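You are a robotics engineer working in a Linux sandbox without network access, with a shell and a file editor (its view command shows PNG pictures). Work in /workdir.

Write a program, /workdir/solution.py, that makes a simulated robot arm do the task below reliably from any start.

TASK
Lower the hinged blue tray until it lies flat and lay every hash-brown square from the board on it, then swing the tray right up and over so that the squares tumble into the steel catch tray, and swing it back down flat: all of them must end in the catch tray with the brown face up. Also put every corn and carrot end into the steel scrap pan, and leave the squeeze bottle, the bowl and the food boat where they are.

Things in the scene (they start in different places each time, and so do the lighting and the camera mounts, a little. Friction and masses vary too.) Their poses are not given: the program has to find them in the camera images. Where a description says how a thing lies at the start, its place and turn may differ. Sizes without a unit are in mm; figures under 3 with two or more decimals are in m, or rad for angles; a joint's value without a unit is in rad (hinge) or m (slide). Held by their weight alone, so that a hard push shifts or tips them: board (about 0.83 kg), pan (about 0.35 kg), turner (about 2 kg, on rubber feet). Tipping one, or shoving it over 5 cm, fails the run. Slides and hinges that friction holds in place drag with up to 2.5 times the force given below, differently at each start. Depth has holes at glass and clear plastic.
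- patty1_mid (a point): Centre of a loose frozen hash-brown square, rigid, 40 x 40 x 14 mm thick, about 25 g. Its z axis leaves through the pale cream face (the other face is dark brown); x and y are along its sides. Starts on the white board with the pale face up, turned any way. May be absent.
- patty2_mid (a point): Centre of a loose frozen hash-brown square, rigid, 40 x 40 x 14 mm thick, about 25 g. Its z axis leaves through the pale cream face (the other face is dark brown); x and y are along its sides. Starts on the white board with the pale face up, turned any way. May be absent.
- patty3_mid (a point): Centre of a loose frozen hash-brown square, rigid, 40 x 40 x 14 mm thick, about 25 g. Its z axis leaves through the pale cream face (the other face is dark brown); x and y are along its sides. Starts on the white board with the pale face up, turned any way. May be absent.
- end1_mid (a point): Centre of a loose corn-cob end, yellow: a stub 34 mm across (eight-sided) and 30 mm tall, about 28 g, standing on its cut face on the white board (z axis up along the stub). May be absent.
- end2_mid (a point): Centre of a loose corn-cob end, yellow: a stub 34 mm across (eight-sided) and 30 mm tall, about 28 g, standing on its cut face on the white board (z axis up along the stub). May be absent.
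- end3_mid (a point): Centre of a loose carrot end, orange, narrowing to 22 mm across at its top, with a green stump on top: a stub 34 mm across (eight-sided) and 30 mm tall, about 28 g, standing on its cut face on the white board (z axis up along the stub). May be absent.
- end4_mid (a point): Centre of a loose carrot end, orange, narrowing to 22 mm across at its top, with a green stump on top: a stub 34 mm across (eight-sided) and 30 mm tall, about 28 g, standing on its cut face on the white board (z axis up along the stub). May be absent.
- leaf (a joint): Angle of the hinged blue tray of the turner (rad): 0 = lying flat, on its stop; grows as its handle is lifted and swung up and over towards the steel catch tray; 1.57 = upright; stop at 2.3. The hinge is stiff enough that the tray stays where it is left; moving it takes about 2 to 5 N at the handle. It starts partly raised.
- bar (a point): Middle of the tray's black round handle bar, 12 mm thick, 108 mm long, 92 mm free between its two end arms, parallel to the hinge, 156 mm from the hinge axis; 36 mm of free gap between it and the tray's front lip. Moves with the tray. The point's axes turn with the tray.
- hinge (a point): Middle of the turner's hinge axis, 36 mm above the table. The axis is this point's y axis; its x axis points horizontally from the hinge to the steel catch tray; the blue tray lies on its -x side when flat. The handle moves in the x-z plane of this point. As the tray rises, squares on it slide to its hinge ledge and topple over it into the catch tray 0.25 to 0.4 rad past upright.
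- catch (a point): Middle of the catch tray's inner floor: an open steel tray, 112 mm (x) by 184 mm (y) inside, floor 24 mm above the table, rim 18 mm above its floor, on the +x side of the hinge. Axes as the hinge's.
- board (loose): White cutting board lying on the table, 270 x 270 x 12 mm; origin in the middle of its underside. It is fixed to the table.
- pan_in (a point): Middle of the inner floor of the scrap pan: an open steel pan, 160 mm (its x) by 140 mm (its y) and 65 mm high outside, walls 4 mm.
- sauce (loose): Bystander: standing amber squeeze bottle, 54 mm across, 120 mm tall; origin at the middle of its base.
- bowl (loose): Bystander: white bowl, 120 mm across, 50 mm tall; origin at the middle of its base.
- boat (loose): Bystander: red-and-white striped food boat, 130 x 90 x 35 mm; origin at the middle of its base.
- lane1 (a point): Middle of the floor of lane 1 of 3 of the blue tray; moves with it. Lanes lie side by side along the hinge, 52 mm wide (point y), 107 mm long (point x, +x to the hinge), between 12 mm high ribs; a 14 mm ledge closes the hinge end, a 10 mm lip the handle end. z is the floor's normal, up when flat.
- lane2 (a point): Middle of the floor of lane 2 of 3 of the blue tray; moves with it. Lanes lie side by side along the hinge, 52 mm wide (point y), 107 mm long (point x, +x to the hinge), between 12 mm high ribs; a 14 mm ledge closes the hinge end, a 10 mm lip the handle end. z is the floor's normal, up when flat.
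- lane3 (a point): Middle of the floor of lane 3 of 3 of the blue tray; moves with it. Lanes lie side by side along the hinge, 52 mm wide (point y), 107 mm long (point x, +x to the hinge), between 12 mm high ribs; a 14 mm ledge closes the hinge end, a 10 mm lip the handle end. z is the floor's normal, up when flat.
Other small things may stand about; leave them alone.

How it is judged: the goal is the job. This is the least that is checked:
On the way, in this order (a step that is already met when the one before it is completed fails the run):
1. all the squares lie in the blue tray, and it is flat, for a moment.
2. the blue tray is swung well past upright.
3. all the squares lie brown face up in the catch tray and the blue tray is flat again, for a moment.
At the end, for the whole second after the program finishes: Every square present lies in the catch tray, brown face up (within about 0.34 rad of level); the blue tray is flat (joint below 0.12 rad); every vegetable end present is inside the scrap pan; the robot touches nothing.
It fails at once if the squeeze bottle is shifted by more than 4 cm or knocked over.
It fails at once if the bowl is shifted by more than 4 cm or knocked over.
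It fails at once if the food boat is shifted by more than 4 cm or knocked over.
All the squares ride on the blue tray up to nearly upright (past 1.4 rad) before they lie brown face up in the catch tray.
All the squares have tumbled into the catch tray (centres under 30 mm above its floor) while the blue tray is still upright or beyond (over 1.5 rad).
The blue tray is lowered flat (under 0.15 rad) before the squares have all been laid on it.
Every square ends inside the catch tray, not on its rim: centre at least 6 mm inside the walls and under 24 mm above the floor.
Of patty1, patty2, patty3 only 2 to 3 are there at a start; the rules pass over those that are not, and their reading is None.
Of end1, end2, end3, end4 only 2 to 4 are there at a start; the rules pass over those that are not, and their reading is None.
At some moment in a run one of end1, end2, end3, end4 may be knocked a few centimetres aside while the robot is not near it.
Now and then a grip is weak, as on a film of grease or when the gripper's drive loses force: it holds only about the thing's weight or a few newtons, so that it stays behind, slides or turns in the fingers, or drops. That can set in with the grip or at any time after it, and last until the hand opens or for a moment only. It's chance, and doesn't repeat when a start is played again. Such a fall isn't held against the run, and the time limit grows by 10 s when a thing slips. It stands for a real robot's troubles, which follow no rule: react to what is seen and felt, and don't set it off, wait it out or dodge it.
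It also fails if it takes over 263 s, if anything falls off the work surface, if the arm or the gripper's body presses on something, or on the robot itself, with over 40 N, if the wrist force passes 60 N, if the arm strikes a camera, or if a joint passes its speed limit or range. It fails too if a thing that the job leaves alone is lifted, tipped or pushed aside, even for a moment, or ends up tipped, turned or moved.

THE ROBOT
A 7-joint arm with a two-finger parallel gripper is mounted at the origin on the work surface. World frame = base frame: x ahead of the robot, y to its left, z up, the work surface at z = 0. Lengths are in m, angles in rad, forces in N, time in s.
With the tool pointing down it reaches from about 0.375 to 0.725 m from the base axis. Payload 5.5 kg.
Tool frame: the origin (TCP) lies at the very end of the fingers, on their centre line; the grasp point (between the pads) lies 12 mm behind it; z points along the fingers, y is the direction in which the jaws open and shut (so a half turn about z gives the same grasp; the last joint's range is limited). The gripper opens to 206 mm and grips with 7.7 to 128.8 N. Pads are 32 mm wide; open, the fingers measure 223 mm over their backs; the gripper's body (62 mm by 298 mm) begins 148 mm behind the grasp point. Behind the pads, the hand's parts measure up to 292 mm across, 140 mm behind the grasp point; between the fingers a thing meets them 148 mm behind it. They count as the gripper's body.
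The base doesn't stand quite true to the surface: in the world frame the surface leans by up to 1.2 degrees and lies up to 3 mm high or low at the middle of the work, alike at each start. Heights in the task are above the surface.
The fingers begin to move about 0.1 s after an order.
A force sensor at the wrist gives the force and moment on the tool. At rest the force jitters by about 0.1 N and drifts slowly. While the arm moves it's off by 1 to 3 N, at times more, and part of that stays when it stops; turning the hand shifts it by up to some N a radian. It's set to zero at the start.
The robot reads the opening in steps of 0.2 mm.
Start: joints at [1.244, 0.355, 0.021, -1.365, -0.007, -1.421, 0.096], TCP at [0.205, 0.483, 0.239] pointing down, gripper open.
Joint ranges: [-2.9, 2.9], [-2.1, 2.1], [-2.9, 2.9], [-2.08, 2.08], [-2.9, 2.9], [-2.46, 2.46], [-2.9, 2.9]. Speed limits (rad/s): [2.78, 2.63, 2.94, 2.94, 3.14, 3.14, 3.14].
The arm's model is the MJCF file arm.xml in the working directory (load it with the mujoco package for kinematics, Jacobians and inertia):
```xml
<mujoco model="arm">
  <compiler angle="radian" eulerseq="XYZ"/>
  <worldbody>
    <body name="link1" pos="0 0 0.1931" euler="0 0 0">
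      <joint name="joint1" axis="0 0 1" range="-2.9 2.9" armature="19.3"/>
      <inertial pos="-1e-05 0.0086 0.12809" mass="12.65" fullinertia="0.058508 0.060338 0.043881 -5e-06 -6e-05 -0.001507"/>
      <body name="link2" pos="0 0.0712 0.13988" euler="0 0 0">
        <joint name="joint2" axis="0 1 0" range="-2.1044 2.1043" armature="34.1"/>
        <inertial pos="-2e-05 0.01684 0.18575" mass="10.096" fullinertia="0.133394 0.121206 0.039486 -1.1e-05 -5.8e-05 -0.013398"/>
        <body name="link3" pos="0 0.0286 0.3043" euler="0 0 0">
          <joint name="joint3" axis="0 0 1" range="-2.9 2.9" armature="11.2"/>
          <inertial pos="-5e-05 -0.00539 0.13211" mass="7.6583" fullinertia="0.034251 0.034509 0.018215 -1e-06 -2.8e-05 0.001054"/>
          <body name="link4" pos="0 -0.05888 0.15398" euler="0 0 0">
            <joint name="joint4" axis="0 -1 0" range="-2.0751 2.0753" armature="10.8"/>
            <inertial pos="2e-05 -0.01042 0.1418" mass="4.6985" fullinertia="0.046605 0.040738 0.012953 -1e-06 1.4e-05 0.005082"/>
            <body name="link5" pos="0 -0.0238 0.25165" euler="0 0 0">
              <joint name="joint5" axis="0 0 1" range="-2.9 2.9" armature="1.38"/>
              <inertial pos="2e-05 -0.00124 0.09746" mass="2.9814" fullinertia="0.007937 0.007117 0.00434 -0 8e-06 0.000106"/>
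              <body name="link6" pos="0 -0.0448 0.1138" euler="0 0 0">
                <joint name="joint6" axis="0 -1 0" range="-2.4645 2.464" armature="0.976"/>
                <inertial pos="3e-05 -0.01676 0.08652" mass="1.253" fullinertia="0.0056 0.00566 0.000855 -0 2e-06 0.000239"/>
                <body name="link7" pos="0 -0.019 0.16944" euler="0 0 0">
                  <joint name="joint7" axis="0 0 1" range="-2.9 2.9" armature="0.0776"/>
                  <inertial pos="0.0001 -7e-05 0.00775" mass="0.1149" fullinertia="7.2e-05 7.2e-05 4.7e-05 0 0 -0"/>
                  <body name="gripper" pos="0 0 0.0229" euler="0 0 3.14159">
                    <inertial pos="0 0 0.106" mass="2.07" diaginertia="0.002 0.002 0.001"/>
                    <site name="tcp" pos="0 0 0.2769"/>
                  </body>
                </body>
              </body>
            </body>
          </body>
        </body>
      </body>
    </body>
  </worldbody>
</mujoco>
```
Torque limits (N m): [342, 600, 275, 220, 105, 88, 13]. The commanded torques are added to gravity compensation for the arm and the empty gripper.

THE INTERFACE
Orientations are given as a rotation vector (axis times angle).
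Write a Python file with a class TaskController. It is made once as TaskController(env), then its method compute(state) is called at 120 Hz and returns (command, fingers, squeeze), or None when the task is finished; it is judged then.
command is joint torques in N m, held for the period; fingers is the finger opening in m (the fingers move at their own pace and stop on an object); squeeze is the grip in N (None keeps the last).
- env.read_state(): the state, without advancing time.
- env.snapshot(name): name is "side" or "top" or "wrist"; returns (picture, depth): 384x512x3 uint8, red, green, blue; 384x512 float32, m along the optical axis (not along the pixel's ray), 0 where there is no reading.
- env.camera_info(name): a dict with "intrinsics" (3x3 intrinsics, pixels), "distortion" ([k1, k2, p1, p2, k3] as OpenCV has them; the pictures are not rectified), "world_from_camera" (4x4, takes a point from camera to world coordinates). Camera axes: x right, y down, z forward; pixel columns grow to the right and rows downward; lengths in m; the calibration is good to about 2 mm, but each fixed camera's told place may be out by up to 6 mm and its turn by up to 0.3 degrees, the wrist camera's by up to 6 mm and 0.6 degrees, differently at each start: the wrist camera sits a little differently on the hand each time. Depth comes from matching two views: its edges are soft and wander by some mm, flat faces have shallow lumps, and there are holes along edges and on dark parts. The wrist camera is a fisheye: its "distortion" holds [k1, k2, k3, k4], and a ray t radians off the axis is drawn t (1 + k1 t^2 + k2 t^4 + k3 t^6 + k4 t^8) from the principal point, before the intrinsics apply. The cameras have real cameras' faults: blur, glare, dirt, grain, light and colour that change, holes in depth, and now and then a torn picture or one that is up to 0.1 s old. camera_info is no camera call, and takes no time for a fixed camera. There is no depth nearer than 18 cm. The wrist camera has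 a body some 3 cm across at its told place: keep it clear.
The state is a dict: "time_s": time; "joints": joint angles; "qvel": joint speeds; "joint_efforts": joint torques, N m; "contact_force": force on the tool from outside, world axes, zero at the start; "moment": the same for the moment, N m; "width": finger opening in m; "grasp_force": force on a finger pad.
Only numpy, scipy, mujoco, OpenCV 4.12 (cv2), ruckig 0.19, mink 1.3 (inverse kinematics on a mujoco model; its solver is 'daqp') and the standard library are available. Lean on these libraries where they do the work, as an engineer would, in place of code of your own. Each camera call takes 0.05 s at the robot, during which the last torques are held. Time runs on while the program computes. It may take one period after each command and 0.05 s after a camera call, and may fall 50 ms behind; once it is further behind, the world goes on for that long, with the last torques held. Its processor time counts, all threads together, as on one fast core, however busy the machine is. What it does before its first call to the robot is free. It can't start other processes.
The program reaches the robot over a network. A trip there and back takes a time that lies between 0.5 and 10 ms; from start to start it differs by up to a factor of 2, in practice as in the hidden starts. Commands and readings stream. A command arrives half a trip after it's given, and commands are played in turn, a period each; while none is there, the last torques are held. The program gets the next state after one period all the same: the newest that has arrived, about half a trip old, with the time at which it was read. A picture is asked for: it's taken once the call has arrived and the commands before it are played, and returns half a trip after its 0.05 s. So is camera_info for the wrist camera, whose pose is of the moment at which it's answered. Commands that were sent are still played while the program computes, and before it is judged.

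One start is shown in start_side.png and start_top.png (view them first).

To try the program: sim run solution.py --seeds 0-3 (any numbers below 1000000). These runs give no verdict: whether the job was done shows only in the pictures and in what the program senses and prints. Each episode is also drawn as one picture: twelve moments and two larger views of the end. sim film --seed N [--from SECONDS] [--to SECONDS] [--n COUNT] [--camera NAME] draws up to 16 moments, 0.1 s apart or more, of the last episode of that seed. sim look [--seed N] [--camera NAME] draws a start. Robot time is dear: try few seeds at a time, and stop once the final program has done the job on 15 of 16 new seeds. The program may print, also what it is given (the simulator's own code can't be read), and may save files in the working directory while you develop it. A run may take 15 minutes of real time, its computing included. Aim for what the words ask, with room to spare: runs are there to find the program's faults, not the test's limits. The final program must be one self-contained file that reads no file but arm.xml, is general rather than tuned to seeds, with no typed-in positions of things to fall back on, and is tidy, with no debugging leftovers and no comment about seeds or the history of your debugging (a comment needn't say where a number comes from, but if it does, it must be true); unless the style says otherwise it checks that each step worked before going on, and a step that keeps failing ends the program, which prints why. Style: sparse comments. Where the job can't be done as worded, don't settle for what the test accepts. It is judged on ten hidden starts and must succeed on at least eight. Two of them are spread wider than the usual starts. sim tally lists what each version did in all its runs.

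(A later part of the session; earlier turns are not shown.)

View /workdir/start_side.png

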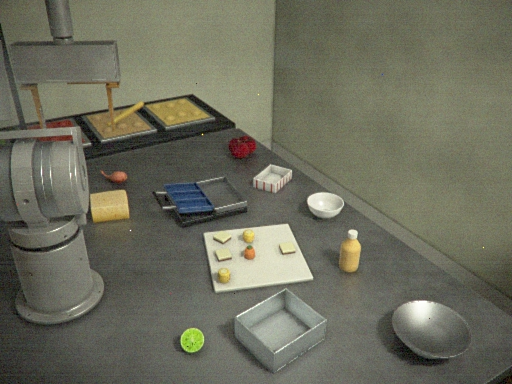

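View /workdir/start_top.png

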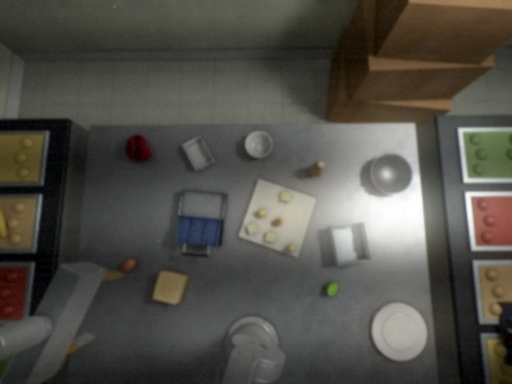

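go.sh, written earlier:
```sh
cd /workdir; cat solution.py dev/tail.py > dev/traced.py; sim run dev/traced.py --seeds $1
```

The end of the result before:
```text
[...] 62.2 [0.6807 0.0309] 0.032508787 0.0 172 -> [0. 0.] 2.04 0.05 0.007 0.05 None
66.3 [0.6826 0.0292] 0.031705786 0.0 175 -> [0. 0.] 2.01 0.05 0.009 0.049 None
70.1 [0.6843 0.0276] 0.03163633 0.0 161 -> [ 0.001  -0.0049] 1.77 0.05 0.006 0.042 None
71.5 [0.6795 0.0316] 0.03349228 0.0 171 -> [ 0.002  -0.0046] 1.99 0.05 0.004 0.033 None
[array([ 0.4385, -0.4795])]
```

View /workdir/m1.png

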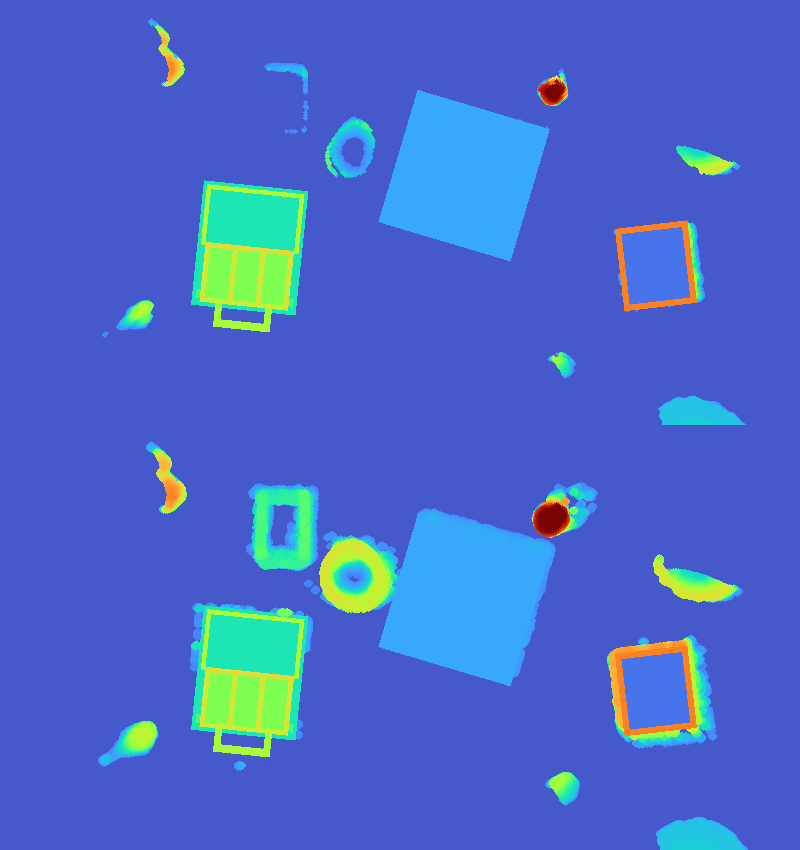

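```bash
cd /workdir && wc -l solution.py && cat -n solution.py | sed -n 1,480p
```

```bash
cd /workdir && cat -n solution.py | sed -n 480,860p
```

```bash
cd /workdir && cat -n solution.py | sed -n '860,$p'; cat dev/rep.py dev/chk.py dev/ed.py dev/go.sh dev/tail.py; ls data
```

```text
1050 solution.py
     1	"""Turns the hash-brown squares over with the hinged tray and clears the vegetable ends into the pan.
     2	
     3	Things are found in height maps from the wrist camera, whose mount is calibrated at the start.
     4	Positions are in the table frame: the world frame, levelled to the measured work surface.
     5	"""
     6	import collections
     7	import dataclasses
     8	
     9	import cv2
    10	import mink
    11	import mujoco
    12	import numpy as np
    13	from ruckig import InputParameter, Ruckig, Synchronization, Trajectory
    14	from scipy import ndimage, optimize
    15	from scipy.cluster.vq import kmeans2
    16	from scipy.spatial.transform import Rotation
    17	
    18	cv2.setNumThreads(1)
    19	
    20	DT = 1 / 120
    21	UP = np.array([0.0, 0.0, 1.0])
    22	
    23	FULL_OPENING = 0.206
    24	PAD_WIDTH, FINGER_THICKNESS = 0.032, 0.009
    25	EMPTY_WIDTH = 0.007
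    26	ITEM_SQUEEZE = 20.0
    27	LOOK_REACH, GRASP_REACH = (0.41, 0.69), (0.32, 0.8)
    28	CLOSE_LOOK, WIDE_LOOK, ABOVE_TRAY = 0.12, 0.18, 0.24
    29	PROBING_SPEED = 0.022
    30	
    31	SQUARE_THICKNESS = 0.014
    32	BOARD_HALF, BOARD_TOP = 0.135, 0.012
    33	KNOCK_RANGE = 0.08
    34	PAN_HALF, PAN_FLOOR, PAN_RIM = np.array([0.08, 0.07]), 0.004, 0.065
    35	HINGE_HEIGHT, CATCH_FLOOR = 0.036, 0.024
    36	BAR_RADIUS, BAR_DEPTH = 0.156, 0.019  # from the hinge, from the fingertips
    37	LANES = (-0.056, 0.0, 0.056)
    38	SEAT = -0.05  # along a lane, from the hinge
    39	FLAT, OVER = 0.05, 2.15
    40	
    41	# Boxes (x0, x1, y0, y1, z0, z1) about the hinge.
    42	TRAY_BOXES = 1e-3 * np.array(
    43	    [(-114, 0, -86, 86, 0, 0), (-114, -111, -86, 86, 0, 10), (-4, 0, -86, 86, 0, 14)]
    44	    + [(-111, -4, y - 2, y + 2, 0, 12) for y in (-84, -28, 28, 84)])
    45	HANDLE_BOXES = 1e-3 * np.array(
    46	    [(-161, -151, -54, 54, -5, 5), (-156, -114, 46, 54, -4, 4), (-156, -114, -54, -46, -4, 4)])
    47	BASE_BOXES = 1e-3 * np.array(
    48	    [(0, 115, -95, 95, -12, -12), (112, 115, -95, 95, -12, 6), (0, 115, 92, 95, -12, 6), (0, 115, -95, -92, -12, 6),
    49	     (-107, -95, -95, 95, -36, -6)])
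    50	
    51	CELL = 0.002
    52	MAP_ORIGIN, MAP_SHAPE = np.array([0.1, -0.8]), (425, 800)
    53	MAP_XY = MAP_ORIGIN + CELL * np.indices(MAP_SHAPE).transpose(1, 2, 0)
    54	
    55	
    56	class Failure(Exception):
    57	    pass
    58	
    59	
    60	def heading(yaw):
    61	    return np.array([np.cos(yaw), np.sin(yaw), 0.0])
    62	
    63	
    64	def azimuth(xy):
    65	    return np.arctan2(xy[1], xy[0])
    66	
    67	
    68	def wrap(angle, period=2 * np.pi):
    69	    return (angle + period / 2) % period - period / 2
    70	
    71	
    72	def disk(radius):
    73	    return cv2.getStructuringElement(cv2.MORPH_ELLIPSE, (2 * round(radius / CELL) + 1,) * 2)
    74	
    75	
    76	def grow(mask, radius):
    77	    return cv2.dilate(mask.astype(np.uint8), disk(radius)) > 0
    78	
    79	
    80	def cell_of(xy):
    81	    index = np.clip(np.rint((xy - MAP_ORIGIN) / CELL).astype(int), 0, np.array(MAP_SHAPE) - 1)
    82	    return index[..., 0], index[..., 1]
    83	
    84	
    85	class Place:
    86	    """A position and a turn on the table."""
    87	
    88	    def __init__(self, x, y, yaw):
    89	        self.xy, self.yaw = np.array([x, y]), yaw
    90	        self.axes = np.array([heading(yaw)[:2], heading(yaw + np.pi / 2)[:2]])
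    91	
    92	    def local(self, xy):
    93	        return (xy - self.xy) @ self.axes.T
    94	
    95	    def point(self, local):
    96	        return self.xy + np.asarray(local) @ self.axes
    97	
    98	    def covers(self, xy, x0, x1, y0, y1):
    99	        u, v = np.moveaxis(self.local(xy), -1, 0)
   100	        return (u > x0) & (u < x1) & (v > y0) & (v < y1)
   101	
   102	    def surrounds(self, xy, half_x, half_y):
   103	        return self.covers(xy, -half_x, half_x, -half_y, half_y)
   104	
   105	
   106	class Arm:
   107	    """Follows a tool-down pose (x, y, z, yaw). Motions are generators that step once a period."""
   108	
   109	    BANDWIDTH = np.array([17.0, 17.0, 17.0, 17.0, 22.0, 22.0, 26.0])
   110	    FRICTION = np.array([14.0, 24.0, 10.0, 8.0, 4.0, 3.8, 0.5])
   111	    MAX_TORQUE = np.array([342.0, 600.0, 275.0, 220.0, 105.0, 88.0, 13.0])
   112	
   113	    def __init__(self):
   114	        self.model = mujoco.MjModel.from_xml_path('arm.xml')
   115	        self.model.opt.gravity[:] = 0
   116	        self.model.jnt_range[:] += [0.06, -0.06]
   117	        self.model.jnt_range[3, 1] = -0.3  # keeps the elbow bent
   118	        self.data = mujoco.MjData(self.model)
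   119	        self.config = mink.Configuration(self.model)
   120	        self.tool_task = mink.FrameTask('tcp', 'site', position_cost=10.0, orientation_cost=1.0)
   121	        self.posture_task = mink.PostureTask(self.model, cost=[0, 0, 0.1, 0, 0, 0, 0], gain=0.02)
   122	        self.posture_task.set_target(np.zeros(7))
   123	        self.limits = [mink.ConfigurationLimit(self.model, gain=0.3)]
   124	        self.ruckig = Ruckig(4)
   125	        self.inertia = np.zeros((7, 7))
   126	        self.integral = np.zeros(7)
   127	        self.forces = collections.deque(maxlen=3)
   128	        self.widths = collections.deque(maxlen=18)
   129	        self.table = mink.SE3.identity()
   130	        self.pose = None
   131	        self.references = None
   132	        self.resting = False
   133	        self.opening, self.squeeze = FULL_OPENING, ITEM_SQUEEZE
   134	
   135	    def sense(self, state):
   136	        self.forces.append(np.array(state['contact_force']))
   137	        self.widths.append(state['width'])
   138	        self.data.qpos[:], self.data.qvel[:] = state['joints'], state['qvel']
   139	        mujoco.mj_forward(self.model, self.data)
   140	        if self.pose is None:
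   141	            self.config.update(self.data.qpos.copy())
   142	            self.references = collections.deque([self.config.q] * 4, maxlen=4)
   143	            self.pose = np.append(self.tcp, azimuth(self.tool_axes[:, 0]))
   144	
   145	    @property
   146	    def tool_axes(self):
   147	        return self.data.site_xmat[0].reshape(3, 3).copy()
   148	
   149	    @property
   150	    def tcp(self):
   151	        return self.table.inverse().apply(self.data.site_xpos[0])
   152	
   153	    @property
   154	    def force(self):
   155	        return np.mean(self.forces, axis=0)
   156	
   157	    @property
   158	    def width(self):
   159	        return self.widths[-1]
   160	
   161	    def torque(self):
   162	        if self.resting:
   163	            self.integral[:] = 0
   164	            return np.zeros(7)
   165	        x = heading(self.pose[3])
   166	        turn = mink.SO3.from_matrix(np.column_stack([x, np.cross(x, UP), -UP]))
   167	        self.tool_task.set_target(self.table @ mink.SE3.from_rotation_and_translation(turn, self.pose[:3]))
   168	        speed = mink.solve_ik(self.config, [self.tool_task, self.posture_task], DT, 'daqp', 1e-4, limits=self.limits)
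   169	        self.config.integrate_inplace(speed / max(1.0, np.abs(speed).max() / 2.2), DT)
   170	        self.references.append(self.config.q)
   171	        # The readings arrive late, so the feedback uses the older references.
   172	        q0, q1, q2, q3 = self.references
   173	        error, rate_error = q1 - self.data.qpos, (q2 - q0) / (2 * DT) - self.data.qvel
   174	        w = self.BANDWIDTH
   175	        acceleration = np.clip((q3 - 2 * q2 + q1) / DT**2, -10, 10) + w**2 * error + 1.6 * w * rate_error
   176	        friction = self.FRICTION * np.tanh(((q3 - q2) / DT + 4 * error) / 0.01)
   177	        mujoco.mj_fullM(self.model, self.data, self.inertia)
   178	        self.integral += self.inertia @ (0.15 * w**3 * error) * DT
   179	        self.integral = np.clip(self.integral, -self.FRICTION, self.FRICTION)
   180	        torque = self.inertia @ acceleration + self.data.qfrc_bias + friction + self.integral
   181	        return np.clip(torque, -0.8 * self.MAX_TORQUE, 0.8 * self.MAX_TORQUE)
   182	
   183	    def wait(self, seconds):
   184	        for _ in range(round(seconds / DT)):
   185	            yield
   186	
   187	    def rest(self):
   188	        """Leaves the arm to its joint friction, ahead of a camera call or a long computation."""
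   189	        self.resting = True
   190	        yield from self.wait(0.08)
   191	        self.resting = False
   192	
   193	    def profile(self, start, goal, speed, acceleration):
   194	        request, path = InputParameter(4), Trajectory(4)
   195	        request.current_position, request.target_position = list(start), list(goal)
   196	        request.max_velocity = [speed] * 3 + [1.6]
   197	        request.max_acceleration = [acceleration] * 3 + [5.0]
   198	        request.max_jerk = [8 * acceleration] * 3 + [30.0]
   199	        request.synchronization = Synchronization.Phase
   200	        self.ruckig.calculate(request, path)
   201	        for step in range(1, int(path.duration / DT) + 2):
   202	            yield np.array(path.at_time(min(step * DT, path.duration))[0])
   203	
   204	    def move(self, xy, z, yaw=None, speed=0.35, acceleration=1.2):
   205	        goal = np.array([*xy, z, self.pose[3] if yaw is None else yaw])
   206	        for self.pose in self.profile(self.pose, goal, speed, acceleration):
   207	            yield
   208	
   209	    def move_z(self, z, speed=0.25):
   210	        yield from self.move(self.pose[:2], z, speed=speed)
   211	
   212	    def descend(self, z, speed, limit=6.0):
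   213	        """Goes down to z; returns the height of a contact that stops it first, or None."""
   214	        yield from self.wait(0.1)
   215	        bias = self.force[2]
   216	        for self.pose in self.profile(self.pose, [*self.pose[:2], z, self.pose[3]], speed, 0.5):
   217	            yield
   218	            if self.force[2] - bias > limit:
   219	                contact = self.tcp[2]
   220	                self.pose[2] = contact + 0.0005
   221	                yield from self.wait(0.15)
   222	                return contact
   223	        return None
   224	
   225	    def relevel(self, table):
   226	        start = self.table
   227	        for share in np.linspace(0, 1, 40):
   228	            self.table = start.interpolate(table, np.sin(share * np.pi / 2)**2)
   229	            yield
   230	
   231	    def fingers(self, opening, squeeze=ITEM_SQUEEZE):
   232	        """Orders an opening and waits until the fingers have stopped."""
   233	        self.opening, self.squeeze = opening, squeeze
   234	        for step in range(round(4 / DT)):
   235	            yield
   236	            if abs(self.width - opening) < 0.001 or (step * DT > 0.35 and np.ptp(self.widths) < 0.0005):
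   237	                return
   238	
   239	    def nearest_yaw(self, xy, yaw):
   240	        """The half turn of yaw that is nearest and within the last joint's range at xy."""
   241	        options = wrap(yaw - azimuth(xy), np.pi) + np.pi * np.arange(-1, 2)
   242	        return min(azimuth(xy) + options[np.abs(options) < 2.45], key=lambda option: abs(option - self.pose[3]))
   243	
   244	
   245	View = collections.namedtuple('View', 'points colours pose tool_axes')
   246	
   247	
   248	class WristCamera:
   249	    """Takes point clouds and calibrates its own mount together with the table plane."""
   250	
   251	    def __init__(self, env, arm):
   252	        self.env, self.arm = env, arm
   253	        info = env.camera_info('wrist')
   254	        pixels = np.indices((384, 512))[::-1].transpose(1, 2, 0).reshape(-1, 1, 2).astype(float)
   255	        rays = cv2.fisheye.undistortPoints(pixels, np.array(info['intrinsics']), np.array(info['distortion']))
   256	        self.rays = np.dstack([rays.reshape(384, 512, 2), np.ones((384, 512))]).astype(np.float32)
   257	        self.overhang = (info['world_from_camera'][:3, 3] - arm.tcp) @ arm.tool_axes[:, 0]
   258	        self.fit = np.zeros(8)  # camera turn (3) and shift (2), table lean (2) and height
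   259	        self.white = np.ones(3)  # the board's colour
   260	        self.lift = 0.0  # height error of the camera, found by touch
   261	
   262	    def capture(self):
   263	        pose = np.array(self.env.camera_info('wrist')['world_from_camera'])
   264	        pictures, depths = zip(*(self.env.snapshot('wrist') for _ in range(3)))
   265	        low, middle, high = np.sort(depths, axis=0)
   266	        depth = cv2.medianBlur(np.where(low > 0, middle, high), 3)
   267	        points = self.rays * depth[..., None]
   268	        axis = self.arm.tool_axes[:, 2]
   269	        ahead = points @ (axis @ pose[:3, :3]) + (pose[:3, 3] - self.arm.data.site_xpos[0]) @ axis
   270	        hand = cv2.dilate(((depth > 0) & (ahead < 0.015)).astype(np.uint8), np.ones((9, 9), np.uint8))
   271	        keep = (depth > 0) & (hand == 0)
   272	        return View(points[keep], np.sort(pictures, axis=0)[1][keep], pose, self.arm.tool_axes)
   273	
   274	    def table(self, fit=None):
   275	        fit = self.fit if fit is None else fit
   276	        lean = mink.SO3.exp(np.array([fit[5], fit[6], 0.0]))
   277	        return mink.SE3.from_rotation_and_translation(lean, (fit[7] + self.lift) * UP)
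   278	
   279	    def frame(self, view, fit=None):
   280	        fit = self.fit if fit is None else fit
   281	        pose = view.pose.copy()
   282	        pose[:3, :3] = pose[:3, :3] @ Rotation.from_rotvec(fit[:3]).as_matrix()
   283	        pose[:3, 3] += view.tool_axes[:, :2] @ fit[3:5] + self.lift * UP
   284	        pose = self.table(fit).inverse().as_matrix() @ pose
   285	        return pose[:3, :3], pose[:3, 3]
   286	
   287	    def to_table(self, view, points=None, fit=None):
   288	        turn, origin = self.frame(view, fit)
   289	        return (view.points if points is None else points) @ turn.T + origin
   290	
   291	    def to_camera(self, view, point):
   292	        turn, origin = self.frame(view)
   293	        return (point - origin) @ turn
   294	
   295	    def table_points(self, view):
   296	        """Camera-frame samples of the table: the largest plane with little below it."""
   297	        samples = view.points[::53]
   298	        points = self.to_table(view, samples)
   299	        near = np.abs(points[:, 2]) < 0.03
   300	        samples, points = samples[near], points[near]
   301	        if len(points) < 100:
   302	            return samples[:0]
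   303	        basis = np.column_stack([points[:, :2], np.ones(len(points))])
   304	        triples = np.random.default_rng(0).integers(len(points), size=(300, 3))
   305	        planes = np.linalg.pinv(basis[triples]) @ points[triples, 2:]
   306	        above = points[:, 2] - planes[..., 0] @ basis.T
   307	        inliers = np.abs(above) < 0.0025
   308	        return samples[inliers[np.argmax(inliers.sum(1) - 4 * (above < -0.005).sum(1))]]
   309	
   310	    def calibrate(self, views, landmarks=()):
   311	        """Makes the table level in all views, and the sightings (view, point) of each landmark agree."""
   312	        grounds = [self.table_points(view) for view in views]
   313	        prior = np.array([0.01] * 3 + [0.006] * 2 + [0.05] * 3)
   314	
   315	        def residuals(fit):
   316	            parts = [fit / prior]
   317	            parts += [self.to_table(view, ground, fit)[:, 2] / 0.003 for view, ground in zip(views, grounds)]
   318	            for sightings in landmarks:
   319	                spots = np.array([self.to_table(view, point, fit)[:2] for view, point in sightings])
   320	                parts.append((spots - spots.mean(0)).ravel() / 0.001)
   321	            return np.concatenate(parts)
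   322	
   323	        self.fit = optimize.least_squares(residuals, self.fit, loss='soft_l1', x_scale=0.01).x
   324	
   325	    def height_map(self, views, merge=np.fmin):
   326	        """Height per map cell (nan where unseen) and its colour relative to the board's, from the view with least glare."""
   327	        merged, colours = np.full(MAP_SHAPE, np.nan, np.float32), np.full((*MAP_SHAPE, 3), 255, np.uint8)
   328	        for view in views:
   329	            points = self.to_table(view)
   330	            cells = cell_of(points[:, :2])
   331	            height = np.full(MAP_SHAPE, -1, np.float32)
   332	            np.maximum.at(height, cells, points[:, 2].astype(np.float32))
   333	            height = np.where(height > -1, height, cv2.morphologyEx(height, cv2.MORPH_CLOSE, disk(0.004)))
   334	            merged = merge(merged, np.where(height > -0.02, height, np.nan))
   335	            colours[cells] = np.minimum(colours[cells], view.colours)
   336	        return merged, (colours + np.float32(1)) / self.white.astype(np.float32)
   337	
   338	
   339	def patch(x0, x1, y0, y1):
   340	    return np.mgrid[x0:x1:12j, y0:y1:12j].reshape(2, -1).T
   341	
   342	
   343	def outline(x0, x1, y0, y1, sides=4):
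   344	    corners = np.array([(x0, y0), (x1, y0), (x1, y1), (x0, y1), (x0, y0)])
   345	    return np.vstack([np.linspace(a, b, 30) for a, b in zip(corners[:sides], corners[1:])])
   346	
   347	
   348	def border(half_x, half_y):
   349	    return outline(-half_x, half_x, -half_y, half_y)
   350	
   351	
   352	# A template is a list of (points, lowest height, greatest height).
   353	BOARD_TEMPLATE = [(patch(-0.11, 0.11, -0.11, 0.11), 0.007, 0.018), (border(0.131, 0.131), 0.007, 0.018),
   354	                  (border(0.139, 0.139), -1, 0.007)]
   355	PAN_TEMPLATE = [(border(*PAN_HALF - 0.002), 0.04, 0.075), (patch(-0.055, 0.055, -0.045, 0.045), -1, 0.012),
   356	                (border(*PAN_HALF + 0.025), -1, 0.02)]
   357	TURNER_TEMPLATE = [(patch(0.015, 0.1, -0.08, 0.08), 0.019, 0.03), (patch(-0.05, -0.008, -0.075, 0.075), 0.031, 0.2),
   358	                   (outline(0.0, 0.114, -0.094, 0.094, 3), 0.02, 0.05), (outline(0.0, 0.135, -0.115, 0.115, 3), -1, 0.016)]
   359	
   360	
   361	def find_template(name, height, template, period):
   362	    layers = [((height > low) & (height < high)).astype(np.float32) for _, low, high in template]
   363	    coarse = [cv2.blur(layer, (3, 3))[::3, ::3] for layer in layers]
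   364	    candidates = []
   365	    for yaw in np.arange(0, period, 0.08):
   366	        score = 0
   367	        for (points, _, _), layer in zip(template, coarse):
   368	            kernel = np.zeros((69, 69), np.float32)
   369	            offsets = np.rint(Place(0, 0, yaw).point(points) / (3 * CELL)).astype(int) + 34
   370	            np.add.at(kernel, tuple(offsets.T), 1 / len(points))
   371	            score = score + cv2.filter2D(layer, -1, kernel, borderType=cv2.BORDER_CONSTANT)
   372	        candidates.append((score.max(), *MAP_XY[::3, ::3].reshape(-1, 2)[score.argmax()], yaw))
   373	    layers = [cv2.GaussianBlur(layer, (0, 0), 1.2) for layer in layers]
   374	
   375	    def mismatch(pose):
   376	        spots = [(Place(*pose).point(points) - MAP_ORIGIN).T / CELL for points, _, _ in template]
   377	        return 1 - np.mean([ndimage.map_coordinates(*pair, order=1).mean() for pair in zip(layers, spots)])
   378	
   379	    start = np.array(max(candidates)[1:])
   380	    simplex = start + np.vstack([np.zeros(3), np.diag([0.004, 0.004, 0.04])])
   381	    best = optimize.minimize(mismatch, start, method='Nelder-Mead', options={'initial_simplex': simplex, 'fatol': 1e-3})
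   382	    if best.fun > 0.45:
   383	        raise Failure(f'cannot find the {name}')
   384	    return Place(*best.x)
   385	
   386	
   387	def box_distance(points, boxes):
   388	    outside = np.maximum(boxes[:, 0::2] - points[:, None], points[:, None] - boxes[:, 1::2])
   389	    return np.linalg.norm(np.maximum(outside, 0), axis=2).min(1)
   390	
   391	
   392	def fit_turner(points, guess):
   393	    """Fits the box model to a cloud; returns the hinge's place, the tray's angle and the share of points explained."""
   394	    points = points[guess.covers(points[:, :2], -0.175, 0.125, -0.1, 0.1) & (points[:, 2] > 0.02)]
   395	    if len(points) < 2000:
   396	        return guess, 0.0, 0.0
   397	    points = points[np.random.default_rng(0).integers(len(points), size=4000)]
   398	    leaf = np.vstack([TRAY_BOXES, HANDLE_BOXES])
   399	
   400	    def distances(pose, cloud):
   401	        local = np.column_stack([Place(*pose[:3]).local(cloud[:, :2]), cloud[:, 2] - HINGE_HEIGHT])
   402	        turned = Rotation.from_euler('y', -pose[3]).apply(local)
   403	        return np.minimum(box_distance(turned, leaf), box_distance(local, BASE_BOXES))
   404	
   405	    pose = min(([*guess.xy, guess.yaw, angle] for angle in np.arange(0, 2.31, 0.05)),
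   406	               key=lambda pose: np.minimum(distances(pose, points[:600]), 0.012).sum())
   407	    for scale, count in ((0.004, 1200), (0.0015, 4000)):
   408	        result = optimize.least_squares(distances, pose, args=(points[:count],), loss='cauchy', f_scale=scale,
   409	                                        x_scale=[1, 1, 10, 10], ftol=1e-4, max_nfev=20)
   410	        pose = result.x
   411	    return Place(*pose[:3]), pose[3], np.mean(result.fun < 0.003)
   412	
   413	
   414	# A kind's blob is what rises that far above its support, with at most that radius.
   415	Kind = collections.namedtuple('Kind', 'name rise max_height radius min_area')
   416	END = Kind('vegetable end', 0.021, 0.05, 0.027, 2.5e-4)
   417	SQUARE = Kind('square', 0.006, 0.06, 0.036, 4.5e-4)
   418	
   419	
   420	@dataclasses.dataclass
   421	class Item:
   422	    cells: np.ndarray
   423	    xy: np.ndarray
   424	    yaw: float
   425	    base: float
   426	    top: float
   427	    colour: np.ndarray  # of its middle
   428	    flat: bool  # its top is that of a square lying flat
   429	    solid: bool  # it has a level top, which the depth smear behind an edge has not
   430	    warm: bool  # cream, yellow, orange or brown
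   431	    hidden: bool  # it borders on holes in the depth
   432	
   433	
   434	def split(cells, radius):
   435	    """Divides a blob into the fewest parts of at most that radius."""
   436	    along = (cells - cells.mean(0)) @ np.linalg.eigh(np.cov(cells.T))[1][:, 1]
   437	    for count in range(1, 5):
   438	        seeds = np.array([cells[part].mean(0) for part in np.array_split(np.argsort(along), count)])
   439	        centres, labels = kmeans2(cells, seeds, minit='matrix')
   440	        if np.percentile(np.linalg.norm(cells - centres[labels], axis=1), 98) < radius:
   441	            return [cells[labels == label] for label in range(count)]
   442	    return []
   443	
   444	
   445	def side_direction(offsets):
   446	    """The direction of a side of an oblong or square blob, from its complex moments."""
   447	    stretch = np.sum(offsets**2) / np.sum(np.abs(offsets)**2)
   448	    return np.angle(stretch) / 2 if abs(stretch) > 0.3 else np.angle(-np.sum(offsets**4)) / 4
   449	
   450	
   451	def find_items(kind, height, colours, support):
   452	    """The blobs that stand out above the known surfaces."""
   453	    mask = cv2.morphologyEx((height - support > kind.rise).astype(np.uint8), cv2.MORPH_OPEN, disk(0.004))
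   454	    count, labels = cv2.connectedComponents(mask)
   455	    near_hole = grow(np.isnan(height), 0.004)
   456	    level = np.hypot(*np.gradient(cv2.blur(np.nan_to_num(height), (3, 3)), CELL)) < 0.7
   457	    items = []
   458	    for label in range(1, count):
   459	        for cells in split(MAP_XY[labels == label], kind.radius):
   460	            if len(cells) * CELL**2 < kind.min_area:
   461	                continue
   462	            index = cell_of(cells)
   463	            xy, base = cells.mean(0), np.median(support[index])
   464	            offsets = (cells - xy) @ [1, 1j]
   465	            core = np.abs(offsets) <= max(0.014, np.abs(offsets).min())
   466	            red, green, blue = colours[index].T
   467	            items.append(Item(
   468	                cells, xy, yaw=side_direction(offsets), base=base, top=np.percentile(height[index], 75),
   469	                colour=np.median(colours[index][core], axis=0),
   470	                flat=np.percentile(np.abs(height[index][core] - base - SQUARE_THICKNESS), 85) < 0.0035,
   471	                solid=level[index].sum() * CELL**2 > 6e-5,
   472	                warm=np.percentile(red / blue, 70) > 1.05 and np.median(red / green) > 0.92,
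   473	                hidden=near_hole[index].mean() > 0.15))
   474	    return [item for item in items if item.top - item.base < kind.max_height and (item.solid or kind is SQUARE)]
   475	
   476	
   477	def stands_alone(end, height):
   478	    """Whether a blob is a whole vegetable end, rather than a part of something else."""
   479	    ring = np.abs(np.linalg.norm(MAP_XY - end.xy, axis=2) - 0.032) < 0.004
   480	    return end.warm and 0.026 < end.top - end.base < 0.038 and np.mean(height[ring] > 0.018) < 0.3
```

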